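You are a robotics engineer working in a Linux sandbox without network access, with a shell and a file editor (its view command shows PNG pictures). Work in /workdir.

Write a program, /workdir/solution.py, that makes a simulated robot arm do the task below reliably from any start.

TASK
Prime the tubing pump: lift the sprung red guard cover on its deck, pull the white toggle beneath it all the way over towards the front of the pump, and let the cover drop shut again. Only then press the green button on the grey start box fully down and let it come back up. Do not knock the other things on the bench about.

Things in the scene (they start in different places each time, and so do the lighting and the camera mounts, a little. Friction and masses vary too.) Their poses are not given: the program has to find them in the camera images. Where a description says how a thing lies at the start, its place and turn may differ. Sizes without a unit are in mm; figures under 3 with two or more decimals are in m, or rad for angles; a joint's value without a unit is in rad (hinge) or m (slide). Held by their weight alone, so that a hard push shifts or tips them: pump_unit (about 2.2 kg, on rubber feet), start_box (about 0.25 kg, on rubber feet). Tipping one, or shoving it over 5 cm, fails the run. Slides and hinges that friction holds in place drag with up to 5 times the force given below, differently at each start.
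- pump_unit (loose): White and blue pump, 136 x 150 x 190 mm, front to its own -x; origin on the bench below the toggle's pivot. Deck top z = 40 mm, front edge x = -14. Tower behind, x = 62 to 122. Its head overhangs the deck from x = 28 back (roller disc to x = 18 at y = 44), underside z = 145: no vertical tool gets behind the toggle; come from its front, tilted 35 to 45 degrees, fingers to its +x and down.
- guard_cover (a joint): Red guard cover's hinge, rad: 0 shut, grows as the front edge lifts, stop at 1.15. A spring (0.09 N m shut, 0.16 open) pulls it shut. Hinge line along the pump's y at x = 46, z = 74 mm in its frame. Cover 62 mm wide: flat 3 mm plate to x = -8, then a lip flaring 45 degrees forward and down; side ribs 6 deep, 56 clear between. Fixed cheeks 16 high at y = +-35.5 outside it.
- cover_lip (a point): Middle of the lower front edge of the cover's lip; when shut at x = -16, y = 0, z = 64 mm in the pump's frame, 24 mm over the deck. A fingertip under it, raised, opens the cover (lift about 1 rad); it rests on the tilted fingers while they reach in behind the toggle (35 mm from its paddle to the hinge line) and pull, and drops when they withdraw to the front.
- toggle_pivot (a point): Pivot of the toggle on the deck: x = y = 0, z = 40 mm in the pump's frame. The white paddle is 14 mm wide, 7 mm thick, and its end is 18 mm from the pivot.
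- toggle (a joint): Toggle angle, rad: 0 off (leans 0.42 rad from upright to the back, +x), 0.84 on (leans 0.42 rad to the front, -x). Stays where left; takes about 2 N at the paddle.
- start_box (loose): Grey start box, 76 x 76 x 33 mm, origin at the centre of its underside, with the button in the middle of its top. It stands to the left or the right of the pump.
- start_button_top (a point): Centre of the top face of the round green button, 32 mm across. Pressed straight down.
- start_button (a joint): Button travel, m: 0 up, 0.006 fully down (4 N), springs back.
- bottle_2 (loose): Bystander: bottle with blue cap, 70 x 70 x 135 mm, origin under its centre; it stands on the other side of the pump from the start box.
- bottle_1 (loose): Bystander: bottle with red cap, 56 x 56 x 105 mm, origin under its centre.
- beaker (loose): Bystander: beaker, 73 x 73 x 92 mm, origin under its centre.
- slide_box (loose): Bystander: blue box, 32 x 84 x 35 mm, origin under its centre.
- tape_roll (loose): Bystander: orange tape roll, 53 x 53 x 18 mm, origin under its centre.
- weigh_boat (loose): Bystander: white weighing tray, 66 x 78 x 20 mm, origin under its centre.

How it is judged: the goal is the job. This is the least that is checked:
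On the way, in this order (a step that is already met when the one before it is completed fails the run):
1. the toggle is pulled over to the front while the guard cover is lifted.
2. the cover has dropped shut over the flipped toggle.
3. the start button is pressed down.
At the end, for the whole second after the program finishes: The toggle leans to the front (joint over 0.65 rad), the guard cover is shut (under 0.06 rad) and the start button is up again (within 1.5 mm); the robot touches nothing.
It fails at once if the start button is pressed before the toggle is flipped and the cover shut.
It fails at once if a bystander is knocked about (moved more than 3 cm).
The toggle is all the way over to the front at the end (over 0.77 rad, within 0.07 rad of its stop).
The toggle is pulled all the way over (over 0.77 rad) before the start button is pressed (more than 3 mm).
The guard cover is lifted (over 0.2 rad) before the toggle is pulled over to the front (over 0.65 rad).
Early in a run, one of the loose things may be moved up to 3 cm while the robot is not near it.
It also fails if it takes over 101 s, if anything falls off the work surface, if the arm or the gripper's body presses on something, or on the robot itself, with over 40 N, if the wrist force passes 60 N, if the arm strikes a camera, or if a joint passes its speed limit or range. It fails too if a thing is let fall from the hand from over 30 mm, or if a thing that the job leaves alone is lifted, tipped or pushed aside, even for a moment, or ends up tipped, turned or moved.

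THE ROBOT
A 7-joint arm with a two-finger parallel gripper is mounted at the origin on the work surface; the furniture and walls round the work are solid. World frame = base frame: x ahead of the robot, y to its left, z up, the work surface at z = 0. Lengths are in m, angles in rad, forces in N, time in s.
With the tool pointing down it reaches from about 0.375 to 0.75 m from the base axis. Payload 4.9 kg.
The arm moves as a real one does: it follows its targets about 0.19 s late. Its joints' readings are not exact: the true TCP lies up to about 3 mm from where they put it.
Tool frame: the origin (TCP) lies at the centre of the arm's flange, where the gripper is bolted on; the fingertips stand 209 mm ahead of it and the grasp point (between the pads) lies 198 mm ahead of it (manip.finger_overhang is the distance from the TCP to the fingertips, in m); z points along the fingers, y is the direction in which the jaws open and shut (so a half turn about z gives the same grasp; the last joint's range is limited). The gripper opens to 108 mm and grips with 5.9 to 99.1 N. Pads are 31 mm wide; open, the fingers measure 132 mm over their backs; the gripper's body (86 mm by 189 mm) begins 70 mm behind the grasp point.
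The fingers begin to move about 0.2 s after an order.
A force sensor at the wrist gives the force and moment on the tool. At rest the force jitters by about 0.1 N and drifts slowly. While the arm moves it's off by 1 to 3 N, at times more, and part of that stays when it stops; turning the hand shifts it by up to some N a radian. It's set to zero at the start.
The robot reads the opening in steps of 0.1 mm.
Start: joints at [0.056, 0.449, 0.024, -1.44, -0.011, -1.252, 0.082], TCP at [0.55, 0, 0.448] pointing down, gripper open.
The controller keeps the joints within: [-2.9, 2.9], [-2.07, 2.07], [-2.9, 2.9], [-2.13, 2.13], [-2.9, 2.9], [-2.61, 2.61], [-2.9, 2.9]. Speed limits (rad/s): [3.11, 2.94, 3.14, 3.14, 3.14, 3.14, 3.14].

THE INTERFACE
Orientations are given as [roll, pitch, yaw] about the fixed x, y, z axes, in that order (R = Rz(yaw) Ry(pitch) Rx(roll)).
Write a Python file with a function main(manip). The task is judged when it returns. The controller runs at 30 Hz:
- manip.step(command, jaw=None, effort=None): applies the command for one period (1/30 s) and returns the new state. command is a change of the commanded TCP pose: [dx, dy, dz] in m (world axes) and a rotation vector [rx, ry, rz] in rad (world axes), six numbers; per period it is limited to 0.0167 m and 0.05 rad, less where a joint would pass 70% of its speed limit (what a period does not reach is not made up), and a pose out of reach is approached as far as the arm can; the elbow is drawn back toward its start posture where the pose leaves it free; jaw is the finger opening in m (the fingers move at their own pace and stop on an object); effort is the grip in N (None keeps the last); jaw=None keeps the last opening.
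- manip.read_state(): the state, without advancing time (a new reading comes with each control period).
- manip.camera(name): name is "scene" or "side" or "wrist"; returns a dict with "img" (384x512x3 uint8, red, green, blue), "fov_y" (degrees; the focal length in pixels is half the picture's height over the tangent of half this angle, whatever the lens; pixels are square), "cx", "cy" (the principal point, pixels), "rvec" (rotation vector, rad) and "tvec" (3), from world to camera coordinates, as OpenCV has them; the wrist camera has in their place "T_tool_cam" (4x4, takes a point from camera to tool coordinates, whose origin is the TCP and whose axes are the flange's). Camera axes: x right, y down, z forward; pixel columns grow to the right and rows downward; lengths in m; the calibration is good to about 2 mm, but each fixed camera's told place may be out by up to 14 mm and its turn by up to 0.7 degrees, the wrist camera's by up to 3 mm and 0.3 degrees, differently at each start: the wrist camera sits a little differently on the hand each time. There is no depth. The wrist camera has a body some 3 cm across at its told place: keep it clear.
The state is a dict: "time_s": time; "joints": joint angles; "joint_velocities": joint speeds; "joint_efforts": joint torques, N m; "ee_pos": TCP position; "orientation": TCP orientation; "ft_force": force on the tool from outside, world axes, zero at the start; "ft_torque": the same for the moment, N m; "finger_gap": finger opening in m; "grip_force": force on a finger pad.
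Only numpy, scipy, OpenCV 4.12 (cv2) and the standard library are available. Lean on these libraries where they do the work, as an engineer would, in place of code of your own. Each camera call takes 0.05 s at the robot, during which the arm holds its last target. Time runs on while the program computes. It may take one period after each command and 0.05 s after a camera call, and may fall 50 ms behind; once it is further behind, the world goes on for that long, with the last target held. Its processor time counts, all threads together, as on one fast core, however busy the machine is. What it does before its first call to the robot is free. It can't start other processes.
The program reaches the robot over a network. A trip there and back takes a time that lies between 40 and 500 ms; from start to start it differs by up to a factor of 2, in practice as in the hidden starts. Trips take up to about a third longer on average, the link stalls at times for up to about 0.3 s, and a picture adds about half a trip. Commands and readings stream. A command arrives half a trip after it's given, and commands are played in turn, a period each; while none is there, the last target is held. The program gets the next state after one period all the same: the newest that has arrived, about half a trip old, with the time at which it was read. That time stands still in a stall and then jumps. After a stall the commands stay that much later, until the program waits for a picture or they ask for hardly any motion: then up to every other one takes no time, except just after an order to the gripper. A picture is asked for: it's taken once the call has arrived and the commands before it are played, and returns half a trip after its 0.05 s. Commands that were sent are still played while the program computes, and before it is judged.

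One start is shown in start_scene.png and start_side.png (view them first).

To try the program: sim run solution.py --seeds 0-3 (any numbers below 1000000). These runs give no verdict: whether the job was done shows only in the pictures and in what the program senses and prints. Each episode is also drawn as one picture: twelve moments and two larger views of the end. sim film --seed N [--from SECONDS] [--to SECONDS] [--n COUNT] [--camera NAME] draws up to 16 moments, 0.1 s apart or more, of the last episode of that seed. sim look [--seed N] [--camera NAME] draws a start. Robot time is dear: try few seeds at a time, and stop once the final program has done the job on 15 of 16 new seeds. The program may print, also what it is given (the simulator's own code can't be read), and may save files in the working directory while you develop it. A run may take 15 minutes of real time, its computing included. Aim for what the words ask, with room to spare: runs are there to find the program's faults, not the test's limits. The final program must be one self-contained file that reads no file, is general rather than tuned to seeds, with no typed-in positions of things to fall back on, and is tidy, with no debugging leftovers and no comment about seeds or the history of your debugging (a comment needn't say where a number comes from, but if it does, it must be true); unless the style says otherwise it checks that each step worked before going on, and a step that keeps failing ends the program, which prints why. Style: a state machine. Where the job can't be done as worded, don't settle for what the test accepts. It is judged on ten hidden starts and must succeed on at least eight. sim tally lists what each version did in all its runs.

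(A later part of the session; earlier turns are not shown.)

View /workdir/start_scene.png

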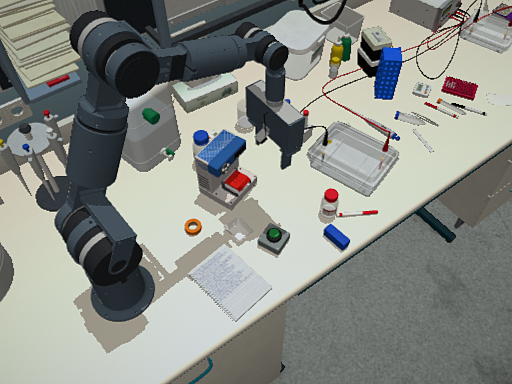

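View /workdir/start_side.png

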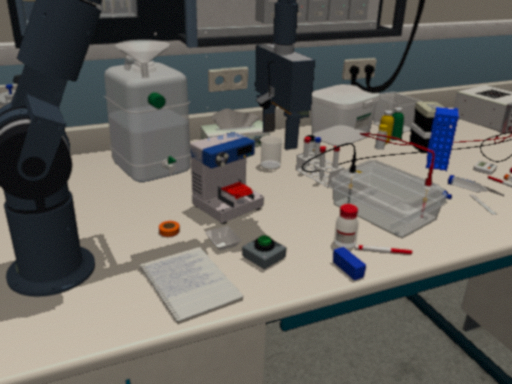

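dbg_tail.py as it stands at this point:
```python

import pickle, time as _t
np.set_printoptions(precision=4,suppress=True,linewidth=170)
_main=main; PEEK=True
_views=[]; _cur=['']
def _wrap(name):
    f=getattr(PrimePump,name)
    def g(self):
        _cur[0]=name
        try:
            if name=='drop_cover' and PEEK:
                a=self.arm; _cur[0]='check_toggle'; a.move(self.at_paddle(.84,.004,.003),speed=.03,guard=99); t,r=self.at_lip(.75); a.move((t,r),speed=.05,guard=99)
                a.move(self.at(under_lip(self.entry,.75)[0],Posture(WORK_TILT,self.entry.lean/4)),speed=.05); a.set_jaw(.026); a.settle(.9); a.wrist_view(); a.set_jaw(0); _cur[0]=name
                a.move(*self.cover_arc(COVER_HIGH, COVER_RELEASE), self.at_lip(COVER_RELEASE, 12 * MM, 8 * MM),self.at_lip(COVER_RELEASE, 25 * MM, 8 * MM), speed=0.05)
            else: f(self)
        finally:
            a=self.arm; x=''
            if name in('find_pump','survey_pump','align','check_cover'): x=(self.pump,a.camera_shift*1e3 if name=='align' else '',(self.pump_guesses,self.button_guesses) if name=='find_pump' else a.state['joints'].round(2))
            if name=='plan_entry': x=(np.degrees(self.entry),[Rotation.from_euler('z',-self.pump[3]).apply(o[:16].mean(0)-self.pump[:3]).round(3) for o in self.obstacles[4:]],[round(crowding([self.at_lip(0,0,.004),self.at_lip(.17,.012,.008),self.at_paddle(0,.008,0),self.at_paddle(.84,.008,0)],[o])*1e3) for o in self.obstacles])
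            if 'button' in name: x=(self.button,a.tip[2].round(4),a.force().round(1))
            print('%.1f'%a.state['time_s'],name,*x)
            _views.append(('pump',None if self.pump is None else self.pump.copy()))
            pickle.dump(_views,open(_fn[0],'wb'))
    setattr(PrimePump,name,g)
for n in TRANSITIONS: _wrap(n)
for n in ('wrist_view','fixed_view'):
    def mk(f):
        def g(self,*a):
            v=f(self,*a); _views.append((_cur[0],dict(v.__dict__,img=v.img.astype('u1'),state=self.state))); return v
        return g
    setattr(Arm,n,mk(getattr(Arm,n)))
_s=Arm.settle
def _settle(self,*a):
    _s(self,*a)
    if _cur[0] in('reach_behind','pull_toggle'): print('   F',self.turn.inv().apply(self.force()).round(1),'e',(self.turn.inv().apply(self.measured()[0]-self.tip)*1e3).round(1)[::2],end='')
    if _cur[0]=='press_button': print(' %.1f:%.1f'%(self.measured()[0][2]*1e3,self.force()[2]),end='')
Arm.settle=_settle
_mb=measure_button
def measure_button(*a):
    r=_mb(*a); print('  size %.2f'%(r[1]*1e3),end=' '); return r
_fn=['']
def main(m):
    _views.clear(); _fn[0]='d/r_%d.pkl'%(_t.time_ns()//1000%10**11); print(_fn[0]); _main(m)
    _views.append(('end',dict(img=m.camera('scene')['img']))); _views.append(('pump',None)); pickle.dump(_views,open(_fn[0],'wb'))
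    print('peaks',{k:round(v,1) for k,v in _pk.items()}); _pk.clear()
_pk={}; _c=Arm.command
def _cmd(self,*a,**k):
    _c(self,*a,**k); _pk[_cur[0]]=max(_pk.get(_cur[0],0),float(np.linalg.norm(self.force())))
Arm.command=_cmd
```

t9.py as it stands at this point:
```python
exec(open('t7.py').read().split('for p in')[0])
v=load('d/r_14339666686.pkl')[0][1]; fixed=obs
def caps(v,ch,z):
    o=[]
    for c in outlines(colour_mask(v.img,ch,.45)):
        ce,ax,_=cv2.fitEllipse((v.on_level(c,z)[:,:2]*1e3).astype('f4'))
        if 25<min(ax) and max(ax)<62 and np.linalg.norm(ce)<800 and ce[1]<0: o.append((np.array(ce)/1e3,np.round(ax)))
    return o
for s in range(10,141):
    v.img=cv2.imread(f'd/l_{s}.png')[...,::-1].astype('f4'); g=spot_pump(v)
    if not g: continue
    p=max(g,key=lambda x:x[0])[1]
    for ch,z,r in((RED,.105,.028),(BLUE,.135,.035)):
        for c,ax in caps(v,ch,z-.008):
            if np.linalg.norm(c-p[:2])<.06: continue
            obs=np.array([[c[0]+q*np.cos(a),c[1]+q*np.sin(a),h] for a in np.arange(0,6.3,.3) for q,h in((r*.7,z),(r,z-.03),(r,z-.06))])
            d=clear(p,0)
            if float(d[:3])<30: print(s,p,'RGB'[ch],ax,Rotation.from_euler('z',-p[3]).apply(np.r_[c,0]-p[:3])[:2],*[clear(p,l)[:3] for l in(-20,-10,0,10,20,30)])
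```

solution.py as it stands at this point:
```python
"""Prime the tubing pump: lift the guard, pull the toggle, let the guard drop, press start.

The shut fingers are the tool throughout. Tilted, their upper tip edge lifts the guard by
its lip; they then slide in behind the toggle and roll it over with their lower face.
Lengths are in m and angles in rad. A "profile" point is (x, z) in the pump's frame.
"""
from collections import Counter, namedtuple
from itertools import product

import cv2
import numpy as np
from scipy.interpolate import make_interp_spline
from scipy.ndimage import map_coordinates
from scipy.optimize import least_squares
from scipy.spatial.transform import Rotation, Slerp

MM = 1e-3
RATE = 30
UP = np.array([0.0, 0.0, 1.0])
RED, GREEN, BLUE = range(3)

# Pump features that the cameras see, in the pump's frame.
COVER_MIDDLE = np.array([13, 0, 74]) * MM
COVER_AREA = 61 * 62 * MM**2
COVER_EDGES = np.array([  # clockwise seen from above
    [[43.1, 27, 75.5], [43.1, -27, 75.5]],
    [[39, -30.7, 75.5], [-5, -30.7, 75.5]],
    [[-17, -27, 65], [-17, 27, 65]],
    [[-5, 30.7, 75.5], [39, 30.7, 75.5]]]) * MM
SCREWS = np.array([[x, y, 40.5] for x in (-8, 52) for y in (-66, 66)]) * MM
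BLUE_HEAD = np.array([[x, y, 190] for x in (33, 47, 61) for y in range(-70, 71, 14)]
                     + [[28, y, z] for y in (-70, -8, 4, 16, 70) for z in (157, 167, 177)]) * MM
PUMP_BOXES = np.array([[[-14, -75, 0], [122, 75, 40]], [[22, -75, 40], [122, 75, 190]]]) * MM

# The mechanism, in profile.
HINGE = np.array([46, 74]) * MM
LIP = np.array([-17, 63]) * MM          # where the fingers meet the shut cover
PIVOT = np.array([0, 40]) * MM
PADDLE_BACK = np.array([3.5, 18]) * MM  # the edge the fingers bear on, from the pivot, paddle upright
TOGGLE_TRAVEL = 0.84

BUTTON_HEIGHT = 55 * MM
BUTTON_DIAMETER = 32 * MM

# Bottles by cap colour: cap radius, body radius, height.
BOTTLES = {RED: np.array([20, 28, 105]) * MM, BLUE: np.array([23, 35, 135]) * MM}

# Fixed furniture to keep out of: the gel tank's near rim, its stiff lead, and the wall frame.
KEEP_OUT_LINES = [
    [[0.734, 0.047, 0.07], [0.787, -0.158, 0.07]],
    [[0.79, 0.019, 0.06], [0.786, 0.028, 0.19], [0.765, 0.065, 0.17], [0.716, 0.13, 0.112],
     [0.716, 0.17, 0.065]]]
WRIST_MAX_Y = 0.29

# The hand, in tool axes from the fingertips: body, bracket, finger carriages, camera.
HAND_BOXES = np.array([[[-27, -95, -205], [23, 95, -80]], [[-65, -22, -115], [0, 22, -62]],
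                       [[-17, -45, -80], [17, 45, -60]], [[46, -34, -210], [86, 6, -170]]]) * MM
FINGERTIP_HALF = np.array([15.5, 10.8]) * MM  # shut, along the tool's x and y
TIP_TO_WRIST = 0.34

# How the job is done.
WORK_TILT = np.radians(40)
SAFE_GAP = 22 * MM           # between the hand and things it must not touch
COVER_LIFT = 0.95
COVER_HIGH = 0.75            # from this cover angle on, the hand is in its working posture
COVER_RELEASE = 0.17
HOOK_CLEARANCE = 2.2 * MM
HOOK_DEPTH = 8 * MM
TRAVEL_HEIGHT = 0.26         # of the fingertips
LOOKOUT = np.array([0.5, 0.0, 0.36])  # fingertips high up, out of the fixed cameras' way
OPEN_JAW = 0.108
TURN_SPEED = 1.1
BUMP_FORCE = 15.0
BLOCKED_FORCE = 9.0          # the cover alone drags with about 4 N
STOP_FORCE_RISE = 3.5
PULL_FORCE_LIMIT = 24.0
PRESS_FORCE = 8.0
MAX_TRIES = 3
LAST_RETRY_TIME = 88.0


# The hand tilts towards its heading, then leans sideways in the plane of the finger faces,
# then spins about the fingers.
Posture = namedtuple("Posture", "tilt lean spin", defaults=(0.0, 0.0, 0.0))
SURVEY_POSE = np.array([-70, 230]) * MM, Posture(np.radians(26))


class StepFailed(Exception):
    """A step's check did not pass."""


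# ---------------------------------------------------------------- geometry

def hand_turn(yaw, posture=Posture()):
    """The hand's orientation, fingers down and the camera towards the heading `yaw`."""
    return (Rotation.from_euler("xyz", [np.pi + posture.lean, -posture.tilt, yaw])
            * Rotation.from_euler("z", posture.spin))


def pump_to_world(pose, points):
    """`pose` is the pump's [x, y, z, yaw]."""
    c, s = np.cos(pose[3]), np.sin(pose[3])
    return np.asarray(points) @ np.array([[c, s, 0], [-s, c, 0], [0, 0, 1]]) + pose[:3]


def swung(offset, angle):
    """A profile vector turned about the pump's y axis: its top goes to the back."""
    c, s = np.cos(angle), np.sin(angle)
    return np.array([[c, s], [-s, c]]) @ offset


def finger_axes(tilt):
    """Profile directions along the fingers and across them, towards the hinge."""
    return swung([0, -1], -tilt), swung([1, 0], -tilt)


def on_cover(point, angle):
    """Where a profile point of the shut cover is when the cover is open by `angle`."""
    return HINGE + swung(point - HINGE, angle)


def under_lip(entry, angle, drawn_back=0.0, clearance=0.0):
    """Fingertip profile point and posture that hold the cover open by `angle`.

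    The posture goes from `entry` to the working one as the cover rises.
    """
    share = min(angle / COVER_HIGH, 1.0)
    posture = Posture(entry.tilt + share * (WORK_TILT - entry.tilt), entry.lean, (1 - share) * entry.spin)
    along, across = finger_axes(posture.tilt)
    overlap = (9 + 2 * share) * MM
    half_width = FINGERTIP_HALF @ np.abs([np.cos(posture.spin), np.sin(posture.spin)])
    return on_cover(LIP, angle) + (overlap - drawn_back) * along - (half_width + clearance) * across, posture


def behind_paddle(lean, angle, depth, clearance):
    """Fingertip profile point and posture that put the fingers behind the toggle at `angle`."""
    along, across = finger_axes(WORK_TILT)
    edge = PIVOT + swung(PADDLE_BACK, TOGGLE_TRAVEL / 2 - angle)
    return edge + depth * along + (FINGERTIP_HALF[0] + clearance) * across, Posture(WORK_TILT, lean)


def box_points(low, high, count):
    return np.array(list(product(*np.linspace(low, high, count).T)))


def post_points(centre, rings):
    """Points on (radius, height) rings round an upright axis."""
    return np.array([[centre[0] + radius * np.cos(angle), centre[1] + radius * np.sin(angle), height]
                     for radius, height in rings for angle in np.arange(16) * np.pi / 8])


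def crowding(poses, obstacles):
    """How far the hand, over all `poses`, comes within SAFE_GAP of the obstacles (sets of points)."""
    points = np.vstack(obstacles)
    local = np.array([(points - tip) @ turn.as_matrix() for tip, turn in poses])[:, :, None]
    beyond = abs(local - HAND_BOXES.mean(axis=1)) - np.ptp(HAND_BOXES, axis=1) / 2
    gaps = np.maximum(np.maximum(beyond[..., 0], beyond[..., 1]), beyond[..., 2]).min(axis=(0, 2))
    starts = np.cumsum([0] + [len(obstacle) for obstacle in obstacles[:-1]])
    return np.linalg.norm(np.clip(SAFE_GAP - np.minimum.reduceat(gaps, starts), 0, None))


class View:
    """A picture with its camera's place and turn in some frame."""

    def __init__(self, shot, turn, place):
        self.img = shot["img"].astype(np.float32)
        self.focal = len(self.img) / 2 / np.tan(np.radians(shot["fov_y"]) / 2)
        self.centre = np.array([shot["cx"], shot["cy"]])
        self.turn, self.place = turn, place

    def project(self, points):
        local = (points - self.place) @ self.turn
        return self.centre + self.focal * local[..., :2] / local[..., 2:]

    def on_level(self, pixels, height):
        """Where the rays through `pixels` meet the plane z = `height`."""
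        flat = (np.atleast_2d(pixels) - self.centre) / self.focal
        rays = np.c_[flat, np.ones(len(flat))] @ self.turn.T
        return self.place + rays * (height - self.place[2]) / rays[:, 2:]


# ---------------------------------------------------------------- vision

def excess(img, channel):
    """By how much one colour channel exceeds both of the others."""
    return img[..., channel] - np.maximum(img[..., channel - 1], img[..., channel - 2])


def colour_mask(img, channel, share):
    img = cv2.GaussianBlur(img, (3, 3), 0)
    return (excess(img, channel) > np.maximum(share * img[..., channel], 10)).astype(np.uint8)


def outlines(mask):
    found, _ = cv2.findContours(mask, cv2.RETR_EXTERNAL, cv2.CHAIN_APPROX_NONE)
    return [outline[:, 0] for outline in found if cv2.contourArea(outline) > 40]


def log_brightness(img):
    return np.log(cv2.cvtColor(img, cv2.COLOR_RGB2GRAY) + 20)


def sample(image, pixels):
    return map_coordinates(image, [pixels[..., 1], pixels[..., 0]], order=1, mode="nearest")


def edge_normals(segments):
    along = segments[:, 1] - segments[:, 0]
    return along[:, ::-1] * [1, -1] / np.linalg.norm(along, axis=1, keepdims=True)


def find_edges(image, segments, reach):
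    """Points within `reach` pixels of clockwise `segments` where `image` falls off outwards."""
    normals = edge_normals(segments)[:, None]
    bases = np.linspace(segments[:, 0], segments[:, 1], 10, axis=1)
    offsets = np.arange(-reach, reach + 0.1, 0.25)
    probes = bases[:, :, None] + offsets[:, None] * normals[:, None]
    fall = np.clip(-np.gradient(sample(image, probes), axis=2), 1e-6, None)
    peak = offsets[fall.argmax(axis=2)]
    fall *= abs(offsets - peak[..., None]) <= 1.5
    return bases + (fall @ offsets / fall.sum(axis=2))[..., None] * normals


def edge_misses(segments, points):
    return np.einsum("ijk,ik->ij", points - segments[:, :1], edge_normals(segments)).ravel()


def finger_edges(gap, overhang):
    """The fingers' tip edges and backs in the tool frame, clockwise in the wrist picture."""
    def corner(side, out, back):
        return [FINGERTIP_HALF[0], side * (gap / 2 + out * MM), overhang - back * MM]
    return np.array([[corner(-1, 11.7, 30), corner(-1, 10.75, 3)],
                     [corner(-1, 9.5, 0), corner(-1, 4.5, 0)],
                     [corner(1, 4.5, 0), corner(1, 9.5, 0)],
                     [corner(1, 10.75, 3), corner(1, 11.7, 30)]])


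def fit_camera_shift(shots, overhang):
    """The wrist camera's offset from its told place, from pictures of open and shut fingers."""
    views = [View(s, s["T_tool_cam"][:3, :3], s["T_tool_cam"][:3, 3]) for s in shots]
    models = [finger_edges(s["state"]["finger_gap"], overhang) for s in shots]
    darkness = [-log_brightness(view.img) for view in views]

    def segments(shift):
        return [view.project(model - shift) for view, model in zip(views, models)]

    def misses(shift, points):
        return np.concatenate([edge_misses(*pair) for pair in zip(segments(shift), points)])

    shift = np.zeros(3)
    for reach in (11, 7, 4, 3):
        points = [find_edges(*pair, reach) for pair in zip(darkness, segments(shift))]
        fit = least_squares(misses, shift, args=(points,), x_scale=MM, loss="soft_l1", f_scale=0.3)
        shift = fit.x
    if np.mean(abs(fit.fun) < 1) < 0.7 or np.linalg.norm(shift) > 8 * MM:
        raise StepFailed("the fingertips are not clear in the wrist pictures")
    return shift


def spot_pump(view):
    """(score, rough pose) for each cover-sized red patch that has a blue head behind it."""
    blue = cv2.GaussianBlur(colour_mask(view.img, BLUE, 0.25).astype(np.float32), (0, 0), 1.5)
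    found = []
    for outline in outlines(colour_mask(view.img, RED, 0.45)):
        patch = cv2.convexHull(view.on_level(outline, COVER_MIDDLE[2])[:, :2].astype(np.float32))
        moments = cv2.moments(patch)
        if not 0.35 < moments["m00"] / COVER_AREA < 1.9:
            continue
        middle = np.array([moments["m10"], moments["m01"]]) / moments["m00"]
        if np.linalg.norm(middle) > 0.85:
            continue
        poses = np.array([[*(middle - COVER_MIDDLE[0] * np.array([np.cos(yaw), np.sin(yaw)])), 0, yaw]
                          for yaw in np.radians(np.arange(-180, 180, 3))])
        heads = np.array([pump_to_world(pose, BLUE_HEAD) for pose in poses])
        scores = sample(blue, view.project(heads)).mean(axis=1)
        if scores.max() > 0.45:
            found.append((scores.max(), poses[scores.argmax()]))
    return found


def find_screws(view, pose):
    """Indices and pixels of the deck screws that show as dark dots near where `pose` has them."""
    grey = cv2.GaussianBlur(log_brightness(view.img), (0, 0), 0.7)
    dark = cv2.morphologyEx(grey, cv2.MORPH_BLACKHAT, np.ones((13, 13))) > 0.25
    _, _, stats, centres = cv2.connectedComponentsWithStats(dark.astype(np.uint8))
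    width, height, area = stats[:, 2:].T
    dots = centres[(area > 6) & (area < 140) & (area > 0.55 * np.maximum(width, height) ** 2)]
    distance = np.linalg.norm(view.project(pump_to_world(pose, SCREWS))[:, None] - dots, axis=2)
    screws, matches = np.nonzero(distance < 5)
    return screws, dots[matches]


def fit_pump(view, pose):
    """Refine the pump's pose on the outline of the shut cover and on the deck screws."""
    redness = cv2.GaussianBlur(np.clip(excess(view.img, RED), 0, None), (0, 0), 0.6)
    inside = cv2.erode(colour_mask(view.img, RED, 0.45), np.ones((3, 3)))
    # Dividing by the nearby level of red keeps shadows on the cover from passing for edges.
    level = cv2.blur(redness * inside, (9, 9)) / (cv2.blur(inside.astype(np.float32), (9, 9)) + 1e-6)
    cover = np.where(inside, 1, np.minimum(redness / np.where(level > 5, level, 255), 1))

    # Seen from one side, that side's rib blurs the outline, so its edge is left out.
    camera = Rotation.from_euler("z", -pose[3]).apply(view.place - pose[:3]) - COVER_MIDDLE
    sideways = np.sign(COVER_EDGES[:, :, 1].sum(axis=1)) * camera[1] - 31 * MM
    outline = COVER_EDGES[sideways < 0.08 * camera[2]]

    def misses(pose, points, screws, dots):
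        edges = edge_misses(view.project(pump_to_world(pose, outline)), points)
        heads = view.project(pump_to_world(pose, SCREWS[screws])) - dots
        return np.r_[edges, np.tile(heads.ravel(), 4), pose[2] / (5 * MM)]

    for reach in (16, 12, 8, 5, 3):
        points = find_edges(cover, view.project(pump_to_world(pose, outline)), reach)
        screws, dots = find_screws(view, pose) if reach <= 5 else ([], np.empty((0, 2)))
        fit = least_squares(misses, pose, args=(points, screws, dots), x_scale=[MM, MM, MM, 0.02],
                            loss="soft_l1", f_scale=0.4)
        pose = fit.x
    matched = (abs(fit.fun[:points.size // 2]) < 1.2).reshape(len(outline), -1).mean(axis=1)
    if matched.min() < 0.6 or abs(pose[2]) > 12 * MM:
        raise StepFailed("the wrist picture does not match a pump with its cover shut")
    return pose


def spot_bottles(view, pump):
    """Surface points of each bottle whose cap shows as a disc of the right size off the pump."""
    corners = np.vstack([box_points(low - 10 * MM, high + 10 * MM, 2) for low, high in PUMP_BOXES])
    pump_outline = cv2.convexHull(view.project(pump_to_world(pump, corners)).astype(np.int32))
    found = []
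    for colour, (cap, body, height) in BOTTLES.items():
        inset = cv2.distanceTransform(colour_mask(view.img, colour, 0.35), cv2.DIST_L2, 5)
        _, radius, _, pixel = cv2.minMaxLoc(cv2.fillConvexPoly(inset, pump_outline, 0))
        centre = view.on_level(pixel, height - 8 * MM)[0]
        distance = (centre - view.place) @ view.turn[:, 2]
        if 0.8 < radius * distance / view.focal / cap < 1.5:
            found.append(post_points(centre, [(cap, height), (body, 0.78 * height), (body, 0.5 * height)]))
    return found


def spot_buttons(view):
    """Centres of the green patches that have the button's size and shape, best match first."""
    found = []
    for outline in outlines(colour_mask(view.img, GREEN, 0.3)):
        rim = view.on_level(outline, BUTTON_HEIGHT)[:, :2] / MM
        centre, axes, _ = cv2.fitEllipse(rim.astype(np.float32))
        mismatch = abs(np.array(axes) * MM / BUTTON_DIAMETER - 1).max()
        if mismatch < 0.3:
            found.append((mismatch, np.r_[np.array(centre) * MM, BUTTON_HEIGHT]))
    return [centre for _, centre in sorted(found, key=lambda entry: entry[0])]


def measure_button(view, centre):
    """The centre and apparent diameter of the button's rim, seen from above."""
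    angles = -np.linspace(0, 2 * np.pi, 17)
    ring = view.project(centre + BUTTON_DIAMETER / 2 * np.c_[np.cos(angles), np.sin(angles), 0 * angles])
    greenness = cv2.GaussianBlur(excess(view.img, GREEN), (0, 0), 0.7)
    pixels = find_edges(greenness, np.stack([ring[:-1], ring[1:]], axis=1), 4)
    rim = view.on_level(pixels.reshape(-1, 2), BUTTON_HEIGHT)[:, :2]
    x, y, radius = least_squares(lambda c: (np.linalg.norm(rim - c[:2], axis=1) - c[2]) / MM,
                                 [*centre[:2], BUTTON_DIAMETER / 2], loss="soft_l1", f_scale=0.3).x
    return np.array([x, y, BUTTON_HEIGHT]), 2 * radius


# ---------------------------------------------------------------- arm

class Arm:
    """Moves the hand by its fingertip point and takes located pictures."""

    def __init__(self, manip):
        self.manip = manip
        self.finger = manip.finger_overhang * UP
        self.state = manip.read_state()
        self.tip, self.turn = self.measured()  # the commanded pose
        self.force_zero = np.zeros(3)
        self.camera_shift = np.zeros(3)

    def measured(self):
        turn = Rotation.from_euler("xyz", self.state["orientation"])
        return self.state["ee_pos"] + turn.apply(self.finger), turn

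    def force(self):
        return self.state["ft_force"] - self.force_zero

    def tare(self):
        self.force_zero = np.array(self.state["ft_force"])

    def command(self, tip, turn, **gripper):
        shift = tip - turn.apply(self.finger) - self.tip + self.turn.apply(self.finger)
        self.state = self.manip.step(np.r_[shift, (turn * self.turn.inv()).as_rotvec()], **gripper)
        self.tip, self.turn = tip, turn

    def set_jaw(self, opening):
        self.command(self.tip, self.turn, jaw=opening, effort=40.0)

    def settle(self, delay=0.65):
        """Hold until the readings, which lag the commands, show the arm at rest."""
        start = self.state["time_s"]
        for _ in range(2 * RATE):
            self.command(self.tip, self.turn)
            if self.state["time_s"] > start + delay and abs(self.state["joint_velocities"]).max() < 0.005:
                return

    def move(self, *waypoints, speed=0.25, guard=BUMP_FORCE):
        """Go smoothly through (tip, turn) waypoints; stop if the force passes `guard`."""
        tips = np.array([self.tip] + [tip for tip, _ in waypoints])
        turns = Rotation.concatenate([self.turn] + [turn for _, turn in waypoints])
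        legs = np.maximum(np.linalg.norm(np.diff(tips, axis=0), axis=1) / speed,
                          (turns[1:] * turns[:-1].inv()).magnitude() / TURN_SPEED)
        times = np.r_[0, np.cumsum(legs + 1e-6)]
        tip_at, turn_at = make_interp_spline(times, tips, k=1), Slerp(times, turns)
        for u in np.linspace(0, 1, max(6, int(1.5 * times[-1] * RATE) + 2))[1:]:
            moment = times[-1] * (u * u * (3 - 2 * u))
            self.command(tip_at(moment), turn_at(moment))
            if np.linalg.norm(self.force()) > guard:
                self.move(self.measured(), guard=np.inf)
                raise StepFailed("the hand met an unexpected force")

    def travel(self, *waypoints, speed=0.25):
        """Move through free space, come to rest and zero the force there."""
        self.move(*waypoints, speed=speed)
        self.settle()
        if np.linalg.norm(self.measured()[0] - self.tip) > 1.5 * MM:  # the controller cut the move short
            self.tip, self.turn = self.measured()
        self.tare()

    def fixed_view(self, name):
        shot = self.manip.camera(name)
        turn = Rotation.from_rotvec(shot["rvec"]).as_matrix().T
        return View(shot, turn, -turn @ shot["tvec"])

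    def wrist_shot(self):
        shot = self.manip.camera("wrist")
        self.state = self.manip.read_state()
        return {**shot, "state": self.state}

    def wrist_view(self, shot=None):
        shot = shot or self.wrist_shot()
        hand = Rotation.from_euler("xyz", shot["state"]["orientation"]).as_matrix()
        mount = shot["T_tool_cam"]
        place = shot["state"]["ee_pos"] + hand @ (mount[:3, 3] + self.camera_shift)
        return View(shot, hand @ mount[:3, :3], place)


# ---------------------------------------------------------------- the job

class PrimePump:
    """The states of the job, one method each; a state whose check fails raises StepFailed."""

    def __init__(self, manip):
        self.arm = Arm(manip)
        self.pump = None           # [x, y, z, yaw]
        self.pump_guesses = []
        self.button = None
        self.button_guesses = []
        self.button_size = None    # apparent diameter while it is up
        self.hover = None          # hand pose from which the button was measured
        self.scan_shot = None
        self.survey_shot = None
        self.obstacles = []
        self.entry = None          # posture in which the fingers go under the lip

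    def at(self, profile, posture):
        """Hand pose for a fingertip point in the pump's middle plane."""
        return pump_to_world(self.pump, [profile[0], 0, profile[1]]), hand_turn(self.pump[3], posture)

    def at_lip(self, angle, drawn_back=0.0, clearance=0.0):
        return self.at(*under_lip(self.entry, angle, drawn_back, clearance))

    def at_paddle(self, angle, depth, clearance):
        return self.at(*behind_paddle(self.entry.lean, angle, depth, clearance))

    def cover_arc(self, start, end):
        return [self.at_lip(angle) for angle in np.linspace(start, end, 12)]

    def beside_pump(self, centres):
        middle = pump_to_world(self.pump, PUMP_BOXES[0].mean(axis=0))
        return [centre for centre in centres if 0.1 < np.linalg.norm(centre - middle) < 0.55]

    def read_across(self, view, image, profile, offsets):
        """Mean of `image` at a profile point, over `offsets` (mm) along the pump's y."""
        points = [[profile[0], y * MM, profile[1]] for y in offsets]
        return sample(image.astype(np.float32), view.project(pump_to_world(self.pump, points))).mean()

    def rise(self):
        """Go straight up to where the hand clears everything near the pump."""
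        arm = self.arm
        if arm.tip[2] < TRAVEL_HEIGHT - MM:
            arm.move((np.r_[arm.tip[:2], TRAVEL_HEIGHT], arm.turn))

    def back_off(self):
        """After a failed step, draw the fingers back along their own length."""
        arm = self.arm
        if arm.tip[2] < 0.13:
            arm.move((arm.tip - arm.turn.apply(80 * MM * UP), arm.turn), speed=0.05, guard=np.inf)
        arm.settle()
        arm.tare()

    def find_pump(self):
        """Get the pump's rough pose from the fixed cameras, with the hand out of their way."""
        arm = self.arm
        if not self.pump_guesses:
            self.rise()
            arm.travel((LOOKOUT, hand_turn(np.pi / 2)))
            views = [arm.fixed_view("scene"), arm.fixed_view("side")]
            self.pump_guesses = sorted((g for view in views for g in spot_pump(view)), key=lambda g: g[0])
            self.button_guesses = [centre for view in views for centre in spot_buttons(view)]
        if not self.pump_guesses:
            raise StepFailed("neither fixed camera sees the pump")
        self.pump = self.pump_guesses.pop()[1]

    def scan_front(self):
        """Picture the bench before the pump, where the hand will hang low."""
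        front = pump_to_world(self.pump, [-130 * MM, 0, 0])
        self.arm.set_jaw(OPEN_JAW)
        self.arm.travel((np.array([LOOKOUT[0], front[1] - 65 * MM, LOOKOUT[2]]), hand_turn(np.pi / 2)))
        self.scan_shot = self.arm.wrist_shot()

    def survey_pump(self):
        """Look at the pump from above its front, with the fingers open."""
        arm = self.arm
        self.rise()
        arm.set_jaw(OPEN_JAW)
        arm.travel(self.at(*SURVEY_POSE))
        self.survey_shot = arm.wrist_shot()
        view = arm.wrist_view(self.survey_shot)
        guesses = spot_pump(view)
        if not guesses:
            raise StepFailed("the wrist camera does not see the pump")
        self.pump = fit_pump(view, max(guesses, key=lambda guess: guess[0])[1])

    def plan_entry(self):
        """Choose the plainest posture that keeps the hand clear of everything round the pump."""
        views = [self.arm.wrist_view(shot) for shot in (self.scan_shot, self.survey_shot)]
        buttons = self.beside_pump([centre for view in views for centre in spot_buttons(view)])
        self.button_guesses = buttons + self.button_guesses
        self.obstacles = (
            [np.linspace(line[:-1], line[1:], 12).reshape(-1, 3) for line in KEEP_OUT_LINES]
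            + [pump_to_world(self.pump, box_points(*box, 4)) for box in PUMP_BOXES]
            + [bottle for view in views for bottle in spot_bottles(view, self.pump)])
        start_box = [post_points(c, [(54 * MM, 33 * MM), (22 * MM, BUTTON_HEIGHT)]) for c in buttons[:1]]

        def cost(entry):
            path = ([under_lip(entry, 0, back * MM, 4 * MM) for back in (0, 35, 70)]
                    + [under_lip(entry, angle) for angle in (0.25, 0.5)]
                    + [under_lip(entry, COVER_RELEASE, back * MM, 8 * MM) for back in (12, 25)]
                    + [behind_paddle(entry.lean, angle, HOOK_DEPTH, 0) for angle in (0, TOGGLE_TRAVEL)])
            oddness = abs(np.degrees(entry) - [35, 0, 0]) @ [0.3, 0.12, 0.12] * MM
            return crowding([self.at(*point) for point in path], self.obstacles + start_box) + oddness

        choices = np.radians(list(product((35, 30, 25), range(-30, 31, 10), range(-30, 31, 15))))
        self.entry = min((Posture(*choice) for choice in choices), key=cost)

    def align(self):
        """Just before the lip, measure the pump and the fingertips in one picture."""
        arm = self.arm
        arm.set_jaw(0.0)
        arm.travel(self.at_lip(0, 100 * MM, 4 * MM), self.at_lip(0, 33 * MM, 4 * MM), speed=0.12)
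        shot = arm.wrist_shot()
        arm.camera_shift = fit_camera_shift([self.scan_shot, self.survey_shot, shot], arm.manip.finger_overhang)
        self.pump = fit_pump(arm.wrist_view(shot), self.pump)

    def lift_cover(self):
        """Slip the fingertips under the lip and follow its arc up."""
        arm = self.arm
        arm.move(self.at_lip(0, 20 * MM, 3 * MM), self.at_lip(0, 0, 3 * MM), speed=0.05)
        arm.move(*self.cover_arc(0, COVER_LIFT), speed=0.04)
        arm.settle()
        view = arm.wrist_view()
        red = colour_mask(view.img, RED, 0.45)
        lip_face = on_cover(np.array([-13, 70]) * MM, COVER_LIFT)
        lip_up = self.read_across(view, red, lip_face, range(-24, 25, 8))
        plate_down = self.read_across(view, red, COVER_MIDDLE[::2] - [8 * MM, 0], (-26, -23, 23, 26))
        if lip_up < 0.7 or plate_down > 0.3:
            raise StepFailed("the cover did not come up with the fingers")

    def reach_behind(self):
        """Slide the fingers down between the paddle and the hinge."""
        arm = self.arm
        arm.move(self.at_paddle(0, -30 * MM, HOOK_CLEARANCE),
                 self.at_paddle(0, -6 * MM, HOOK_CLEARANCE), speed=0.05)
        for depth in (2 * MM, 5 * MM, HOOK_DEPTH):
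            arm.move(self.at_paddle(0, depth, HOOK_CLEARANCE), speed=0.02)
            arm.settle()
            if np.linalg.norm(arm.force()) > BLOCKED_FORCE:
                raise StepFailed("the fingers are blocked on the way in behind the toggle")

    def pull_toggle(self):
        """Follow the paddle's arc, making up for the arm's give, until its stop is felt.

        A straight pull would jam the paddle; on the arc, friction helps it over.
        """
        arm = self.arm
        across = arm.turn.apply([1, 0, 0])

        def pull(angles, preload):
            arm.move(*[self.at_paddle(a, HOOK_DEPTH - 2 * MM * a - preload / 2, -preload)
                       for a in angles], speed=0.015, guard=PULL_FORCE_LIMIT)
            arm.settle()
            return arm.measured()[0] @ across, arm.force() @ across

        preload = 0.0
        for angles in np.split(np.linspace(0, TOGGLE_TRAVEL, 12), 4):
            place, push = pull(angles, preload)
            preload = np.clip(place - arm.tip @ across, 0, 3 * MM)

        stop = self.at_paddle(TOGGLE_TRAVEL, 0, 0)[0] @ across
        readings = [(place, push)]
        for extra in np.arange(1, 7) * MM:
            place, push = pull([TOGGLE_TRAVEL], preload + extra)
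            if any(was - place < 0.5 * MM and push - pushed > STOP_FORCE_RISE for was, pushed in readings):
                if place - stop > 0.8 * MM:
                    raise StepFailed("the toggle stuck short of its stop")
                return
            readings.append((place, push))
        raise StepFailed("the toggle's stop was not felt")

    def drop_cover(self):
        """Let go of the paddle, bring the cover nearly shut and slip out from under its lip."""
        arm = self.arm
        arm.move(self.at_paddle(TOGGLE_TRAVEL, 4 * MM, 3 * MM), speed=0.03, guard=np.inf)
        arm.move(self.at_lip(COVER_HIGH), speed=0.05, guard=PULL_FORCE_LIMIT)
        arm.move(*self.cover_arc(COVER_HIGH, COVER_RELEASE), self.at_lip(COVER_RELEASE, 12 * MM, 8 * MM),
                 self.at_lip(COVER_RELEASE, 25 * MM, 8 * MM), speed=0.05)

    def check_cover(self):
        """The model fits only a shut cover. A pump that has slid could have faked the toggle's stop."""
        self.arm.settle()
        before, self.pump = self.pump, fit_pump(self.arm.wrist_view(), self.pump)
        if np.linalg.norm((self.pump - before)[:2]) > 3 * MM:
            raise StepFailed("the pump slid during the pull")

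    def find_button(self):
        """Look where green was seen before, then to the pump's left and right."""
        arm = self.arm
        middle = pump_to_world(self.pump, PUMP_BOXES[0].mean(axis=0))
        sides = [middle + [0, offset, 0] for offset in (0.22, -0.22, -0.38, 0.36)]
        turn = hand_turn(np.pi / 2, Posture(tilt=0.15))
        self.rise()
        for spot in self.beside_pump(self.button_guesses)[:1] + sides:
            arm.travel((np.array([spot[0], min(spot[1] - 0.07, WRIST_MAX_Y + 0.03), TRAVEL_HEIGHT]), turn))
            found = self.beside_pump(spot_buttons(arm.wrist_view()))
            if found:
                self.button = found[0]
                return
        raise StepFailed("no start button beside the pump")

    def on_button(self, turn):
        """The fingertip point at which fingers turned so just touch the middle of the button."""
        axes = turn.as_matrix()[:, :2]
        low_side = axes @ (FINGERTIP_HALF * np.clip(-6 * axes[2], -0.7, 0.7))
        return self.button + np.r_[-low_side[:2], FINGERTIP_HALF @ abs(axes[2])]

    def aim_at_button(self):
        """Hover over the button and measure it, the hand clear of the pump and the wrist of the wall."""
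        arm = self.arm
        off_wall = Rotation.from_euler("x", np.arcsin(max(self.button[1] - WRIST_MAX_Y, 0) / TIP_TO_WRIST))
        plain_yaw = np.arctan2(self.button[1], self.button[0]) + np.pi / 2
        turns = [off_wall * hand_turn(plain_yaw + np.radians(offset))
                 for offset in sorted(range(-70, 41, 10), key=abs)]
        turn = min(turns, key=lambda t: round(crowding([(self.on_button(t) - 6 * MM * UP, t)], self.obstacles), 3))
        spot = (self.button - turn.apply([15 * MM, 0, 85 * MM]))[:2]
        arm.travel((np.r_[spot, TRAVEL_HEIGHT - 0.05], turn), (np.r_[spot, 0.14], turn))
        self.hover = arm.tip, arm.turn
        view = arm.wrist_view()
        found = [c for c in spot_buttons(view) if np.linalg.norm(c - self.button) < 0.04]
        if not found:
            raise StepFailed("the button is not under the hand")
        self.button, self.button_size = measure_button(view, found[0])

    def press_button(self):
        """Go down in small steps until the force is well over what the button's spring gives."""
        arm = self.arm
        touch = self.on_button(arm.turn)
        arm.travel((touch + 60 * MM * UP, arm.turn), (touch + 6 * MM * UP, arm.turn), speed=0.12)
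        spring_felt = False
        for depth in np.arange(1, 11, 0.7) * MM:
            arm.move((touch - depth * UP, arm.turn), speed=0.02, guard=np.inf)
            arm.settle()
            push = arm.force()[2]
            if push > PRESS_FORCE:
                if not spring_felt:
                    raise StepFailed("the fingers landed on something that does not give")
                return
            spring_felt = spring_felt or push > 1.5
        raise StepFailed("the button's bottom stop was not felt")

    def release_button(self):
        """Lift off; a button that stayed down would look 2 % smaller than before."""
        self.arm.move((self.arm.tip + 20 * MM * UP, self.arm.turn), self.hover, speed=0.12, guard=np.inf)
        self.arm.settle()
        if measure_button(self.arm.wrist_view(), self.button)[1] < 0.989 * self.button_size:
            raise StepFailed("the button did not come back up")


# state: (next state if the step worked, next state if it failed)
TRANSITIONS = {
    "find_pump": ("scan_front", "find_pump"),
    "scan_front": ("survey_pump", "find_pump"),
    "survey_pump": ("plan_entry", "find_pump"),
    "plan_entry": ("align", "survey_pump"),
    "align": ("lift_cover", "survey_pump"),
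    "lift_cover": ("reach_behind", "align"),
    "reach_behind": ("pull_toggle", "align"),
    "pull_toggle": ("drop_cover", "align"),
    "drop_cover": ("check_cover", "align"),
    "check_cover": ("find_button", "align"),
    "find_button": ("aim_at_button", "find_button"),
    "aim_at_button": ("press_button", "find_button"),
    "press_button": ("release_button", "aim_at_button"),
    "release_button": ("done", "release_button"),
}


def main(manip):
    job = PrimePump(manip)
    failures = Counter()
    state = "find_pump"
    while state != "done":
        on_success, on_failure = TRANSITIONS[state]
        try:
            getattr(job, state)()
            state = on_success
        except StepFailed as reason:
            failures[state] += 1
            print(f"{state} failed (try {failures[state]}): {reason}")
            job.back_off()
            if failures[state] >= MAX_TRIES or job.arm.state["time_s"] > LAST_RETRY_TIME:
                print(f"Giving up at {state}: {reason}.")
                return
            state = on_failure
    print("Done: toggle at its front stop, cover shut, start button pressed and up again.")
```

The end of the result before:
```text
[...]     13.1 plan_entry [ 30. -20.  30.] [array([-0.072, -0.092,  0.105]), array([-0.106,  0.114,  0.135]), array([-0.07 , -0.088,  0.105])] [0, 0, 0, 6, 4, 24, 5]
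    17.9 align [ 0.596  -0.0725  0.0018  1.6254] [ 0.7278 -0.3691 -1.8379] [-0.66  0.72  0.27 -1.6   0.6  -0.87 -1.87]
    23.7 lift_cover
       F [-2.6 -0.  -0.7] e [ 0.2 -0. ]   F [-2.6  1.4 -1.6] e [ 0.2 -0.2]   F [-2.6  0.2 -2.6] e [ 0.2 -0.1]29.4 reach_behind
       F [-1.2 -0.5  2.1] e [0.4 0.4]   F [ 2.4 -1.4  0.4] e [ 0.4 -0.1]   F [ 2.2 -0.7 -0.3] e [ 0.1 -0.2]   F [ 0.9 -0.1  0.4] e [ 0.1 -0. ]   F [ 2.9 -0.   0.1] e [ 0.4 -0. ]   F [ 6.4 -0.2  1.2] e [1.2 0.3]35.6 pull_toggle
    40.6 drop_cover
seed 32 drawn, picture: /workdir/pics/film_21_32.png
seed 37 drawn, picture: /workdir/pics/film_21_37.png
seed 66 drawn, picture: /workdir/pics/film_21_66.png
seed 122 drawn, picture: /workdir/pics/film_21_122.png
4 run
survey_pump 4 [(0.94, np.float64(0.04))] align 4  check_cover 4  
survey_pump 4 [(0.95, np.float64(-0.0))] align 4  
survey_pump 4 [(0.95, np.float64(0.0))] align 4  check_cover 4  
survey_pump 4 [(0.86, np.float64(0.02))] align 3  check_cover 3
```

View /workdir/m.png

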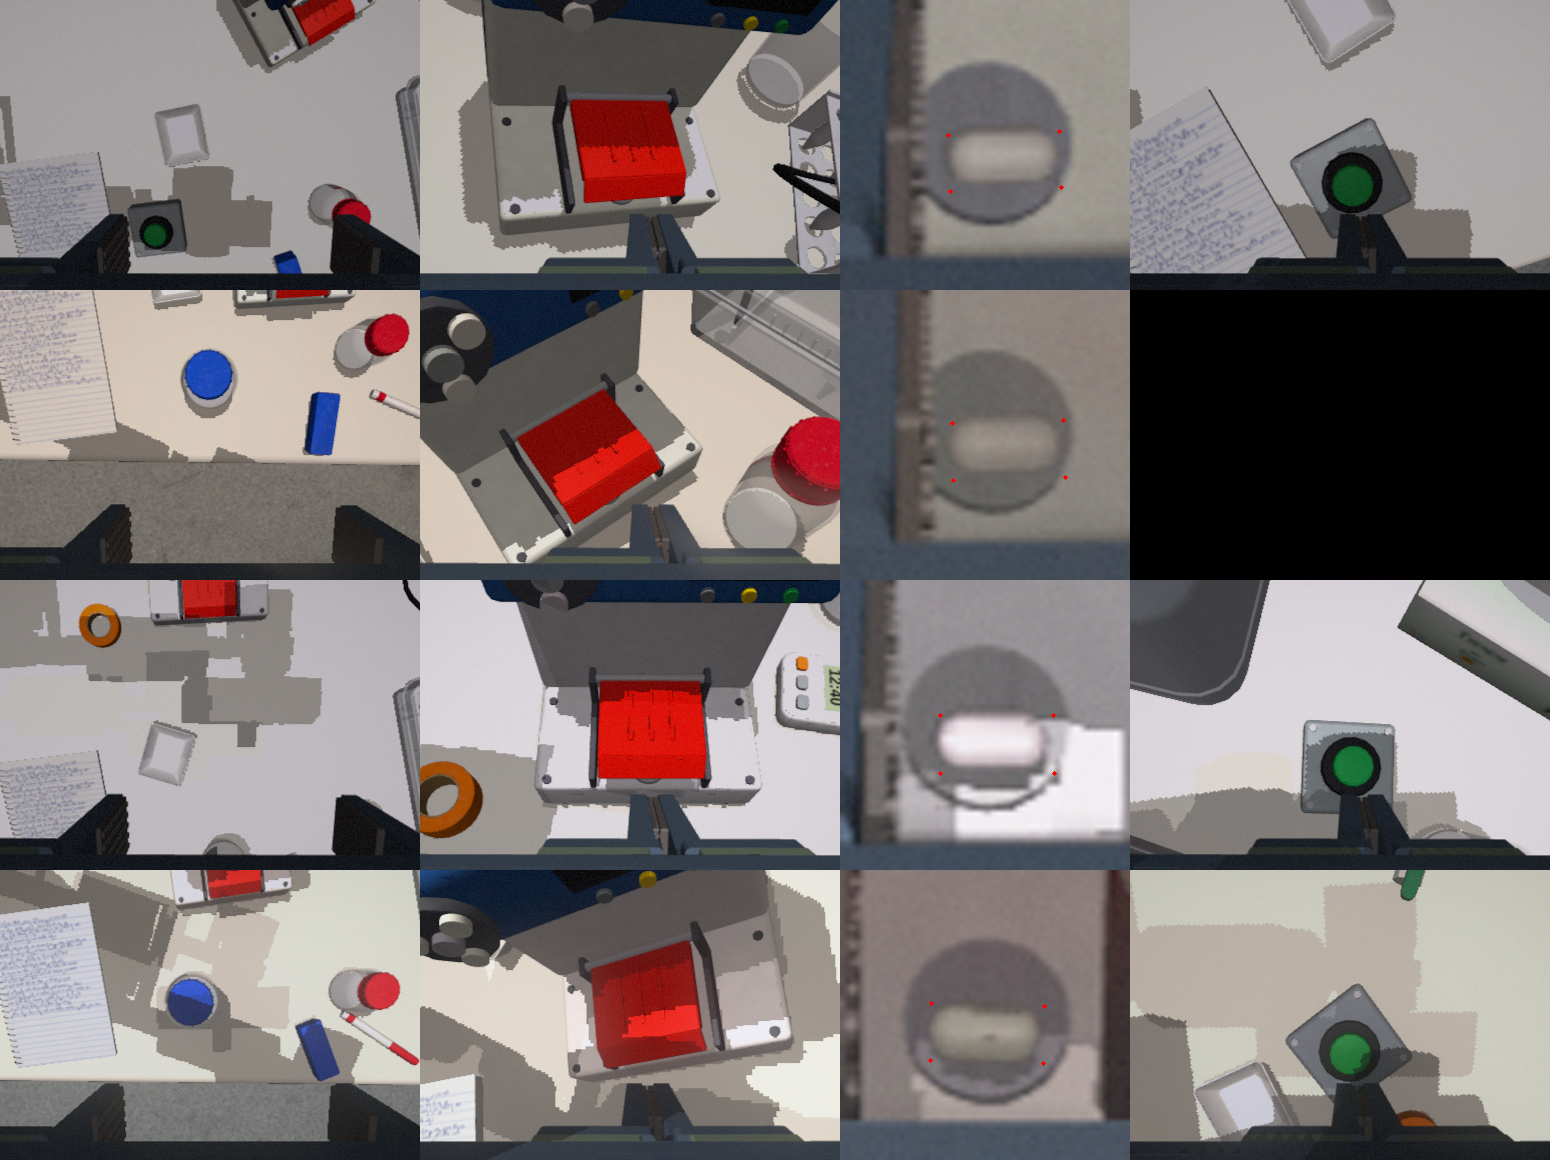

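```bash
cd /workdir; python3 - <<'E'
s=open('solution.py').read()
def rep(a,b):
    global s
    assert s.count(a)==1,a; s=s.replace(a,b)
def span(a,b,new):
    global s
    i=s.index(a); j=s.index(b,i); s=s[:i]+new+s[j:]
rep("share = min(angle / COVER_HIGH, 1.0)","share = np.interp(angle, [COVER_LOW, COVER_HIGH], [0, 1])")
rep("COVER_HIGH = 0.75 ","COVER_LOW = 0.3              # up to this cover angle, the hand keeps its entry posture\nCOVER_HIGH = 0.75 ")
span("def crowding(","class View:",'''def hand_gaps(poses, obstacles):
    """The hand's least gap, over all `poses`, to each obstacle (a set of points); negative if they meet."""
    points = np.vstack(obstacles)
    local = np.array([(points - tip) @ turn.as_matrix() for tip, turn in poses])[:, :, None]
    beyond = abs(local - HAND_BOXES.mean(axis=1)) - np.ptp(HAND_BOXES, axis=1) / 2
    gaps = np.maximum(np.maximum(beyond[..., 0], beyond[..., 1]), beyond[..., 2]).min(axis=0).min(axis=1)
    return np.minimum.reduceat(gaps, np.cumsum([0] + [len(obstacle) for obstacle in obstacles[:-1]]))


def crowding(gaps):
    """How far `gaps` fall short of SAFE_GAP; the tightest counts most."""
    return np.linalg.norm(np.clip(SAFE_GAP - gaps, 0, None), 4)


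''')
span("def spot_bottles(","def spot_buttons(",'''def spot_bottle(views, colour, pump):
    """Surface points of a bottle, from the first view with a cap-sized disc off the pump, or None."""
    cap, body, height = BOTTLES[colour]
    corners = np.vstack([box_points(low - 10 * MM, high + 10 * MM, 2) for low, high in PUMP_BOXES])
    for view in views:
        pump_outline = cv2.convexHull(view.project(pump_to_world(pump, corners)).astype(np.int32))
        inset = cv2.distanceTransform(np.pad(colour_mask(view.img, colour, 0.35)[1:-1, 1:-1], 1), cv2.DIST_L2, 5)
        _, radius, _, pixel = cv2.minMaxLoc(cv2.fillConvexPoly(inset, pump_outline, 0))
        centre = view.on_level(pixel, height - 8 * MM)[0]
        distance = (centre - view.place) @ view.turn[:, 2]
        if 0.8 < radius * distance / view.focal / cap < 1.5:
            return post_points(centre, [(cap, height), (body, 0.78 * height), (body, 0.5 * height)])
    return None


''')
span("        self.obstacles = (\n","    def align(",'''        bottles = [spot_bottle(views, colour, self.pump) for colour in BOTTLES]
        self.obstacles = (
            [np.linspace(line[:-1], line[1:], 12).reshape(-1, 3) for line in KEEP_OUT_LINES]
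            + [pump_to_world(self.pump, box_points(*box, 4)) for box in PUMP_BOXES]
            + [bottle for bottle in bottles if bottle is not None])
        start_box = [post_points(c, [(54 * MM, 33 * MM), (22 * MM, BUTTON_HEIGHT)]) for c in buttons[:1]]
        self.entry, gap = self.best_entry(self.obstacles + start_box)
        if gap < 0:
            raise StepFailed("there is no room for the hand before the pump")

''')
rep("    def read_across(",'''    def best_entry(self, obstacles):
        """The plainest entry posture that keeps the hand clear of `obstacles`, and its least gap."""
        def gaps(entry):
            path = ([under_lip(entry, 0, back * MM, 3 * MM) for back in (0, 35, 70)]
                    + [under_lip(entry, angle) for angle in (0.3, 0.55)]
                    + [behind_paddle(entry.lean, angle, HOOK_DEPTH, 0) for angle in (0, TOGGLE_TRAVEL)])
            return hand_gaps([self.at(*point) for point in path], obstacles)

        def cost(entry):
            return crowding(gaps(entry)) + abs(np.degrees(entry) - [35, 0, 0]) @ [0.3, 0.1, 0.1] * MM

        choices = np.radians(list(product((35, 30, 26, 22), range(-30, 31, 5), range(-30, 31, 10))))
        best = min((Posture(*choice) for choice in choices), key=cost)
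        return best, gaps(best).min()

    def read_across(''')
rep('"""Choose the plainest posture that keeps the hand clear of everything round the pump."""','"""Map what stands round the pump and choose the hand\'s posture to suit."""')
span("        turns = [off_wall","        spot = (self.button",'''        turns = [off_wall * hand_turn(plain_yaw + np.radians(offset))
                 for offset in sorted(range(-70, 41, 10), key=abs)]
        pressed = [(self.on_button(turn) - 6 * MM * UP, turn) for turn in turns]
        _, turn = min(pressed, key=lambda pose: crowding(hand_gaps([pose], self.obstacles)))
''')
rep("self.at_lip(0, 100 * MM, 4 * MM), self.at_lip(0, 33 * MM, 4 * MM)","self.at_lip(0, 100 * MM, 3 * MM), self.at_lip(0, 35 * MM, 3 * MM)")
span("        arm.move(*self.cover_arc(COVER_HIGH","\n    def check_cover",'''        arm.move(*self.cover_arc(COVER_HIGH, COVER_RELEASE), self.at_lip(COVER_RELEASE, 28 * MM, 7 * MM),
                 speed=0.05)
''')
open('solution.py','w').write(s)
d=open('dbg_tail.py').read()
d=d.replace("[round(crowding([self.at_lip(0,0,.004),self.at_lip(.17,.012,.008),self.at_paddle(0,.008,0),self.at_paddle(.84,.008,0)],[o])*1e3) for o in self.obstacles]","(hand_gaps([self.at_lip(0,0,.003),self.at_lip(.17,.028,.007),self.at_paddle(0,.008,0),self.at_paddle(.84,.008,0)],self.obstacles)*1e3).round()").replace("PEEK=True","PEEK=False")
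open('dbg_tail.py','w').write(d)
E
cat > t10.py <<'E'
exec(open('t9.py').read().split('for s in range')[0])
import time
j=PrimePump.__new__(PrimePump)
def plan(tag,p,b):
    j.pump=p; O=[np.linspace(l[:-1], l[1:], 12).reshape(-1, 3) for l in KEEP_OUT_LINES]+[pump_to_world(p, box_points(*x, 4)) for x in PUMP_BOXES]+b
    t=time.process_time(); j.entry,g=j.best_entry(O); t=time.process_time()-t
    if any(abs(np.degrees(j.entry)-[35,0,0])>1) or g<.014:
        e=j.at_lip(.17,.028,.007); w=[j.at(*SURVEY_POSE),j.at_lip(0,.1,.003),j.at_lip(0,0,.003),*j.cover_arc(0,.95),j.at_paddle(0,.008,.002),j.at_paddle(.84,.006,-.001),*j.cover_arc(.75,.17),e,(np.r_[e[0][:2],.26],e[1])]
        P=[(a[0]+(b[0]-a[0])*u,Rotation.from_rotvec((b[1]*a[1].inv()).as_rotvec()*u)*a[1]) for a,b in zip(w,w[1:]) for u in np.linspace(0,1,10)]
        O[2:4]=[pump_to_world(p, box_points(*x, 12)) for x in PUMP_BOXES]
        print(tag,p,np.degrees(j.entry),'%.0f'%(g*1e3),(hand_gaps(P,O)*1e3).round(),'%.2f'%t)
B=lambda c,ch:post_points(c,[(BOTTLES[ch][0],BOTTLES[ch][2]),(BOTTLES[ch][1],.78*BOTTLES[ch][2]),(BOTTLES[ch][1],.5*BOTTLES[ch][2])])
p=np.array([.5966,-.071,0,1.628]); plan('122*',p,[B(pump_to_world(p,[-.072,-.092,0]),RED),B(pump_to_world(p,[-.106,.114,0]),BLUE)])
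for s in range(10,141):
    v.img=cv2.imread(f'd/l_{s}.png')[...,::-1].astype('f4'); g=spot_pump(v)
    if not g: continue
    p=max(g,key=lambda x:x[0])[1]
    plan(s,p,[B(c,ch) for ch in BOTTLES for c,ax in caps(v,ch,BOTTLES[ch][2]-.008) if np.linalg.norm(c-p[:2])>.06])
E
python3 t10.py
```

```text
Traceback (most recent call last):
  File "/workdir/t10.py", line 1, in <module>
    exec(open('t9.py').read().split('for s in range')[0])
    ~~~~^^^^^^^^^^^^^^^^^^^^^^^^^^^^^^^^^^^^^^^^^^^^^^^^^
  File "<string>", line 2, in <module>
  File "/workdir/t5.py", line 5, in load
    for n,d in pickle.load(open(f,'rb')):
                           ~~~~^^^^^^^^
FileNotFoundError: [Errno 2] No such file or directory: 'd/r_14339666686.pkl'
```

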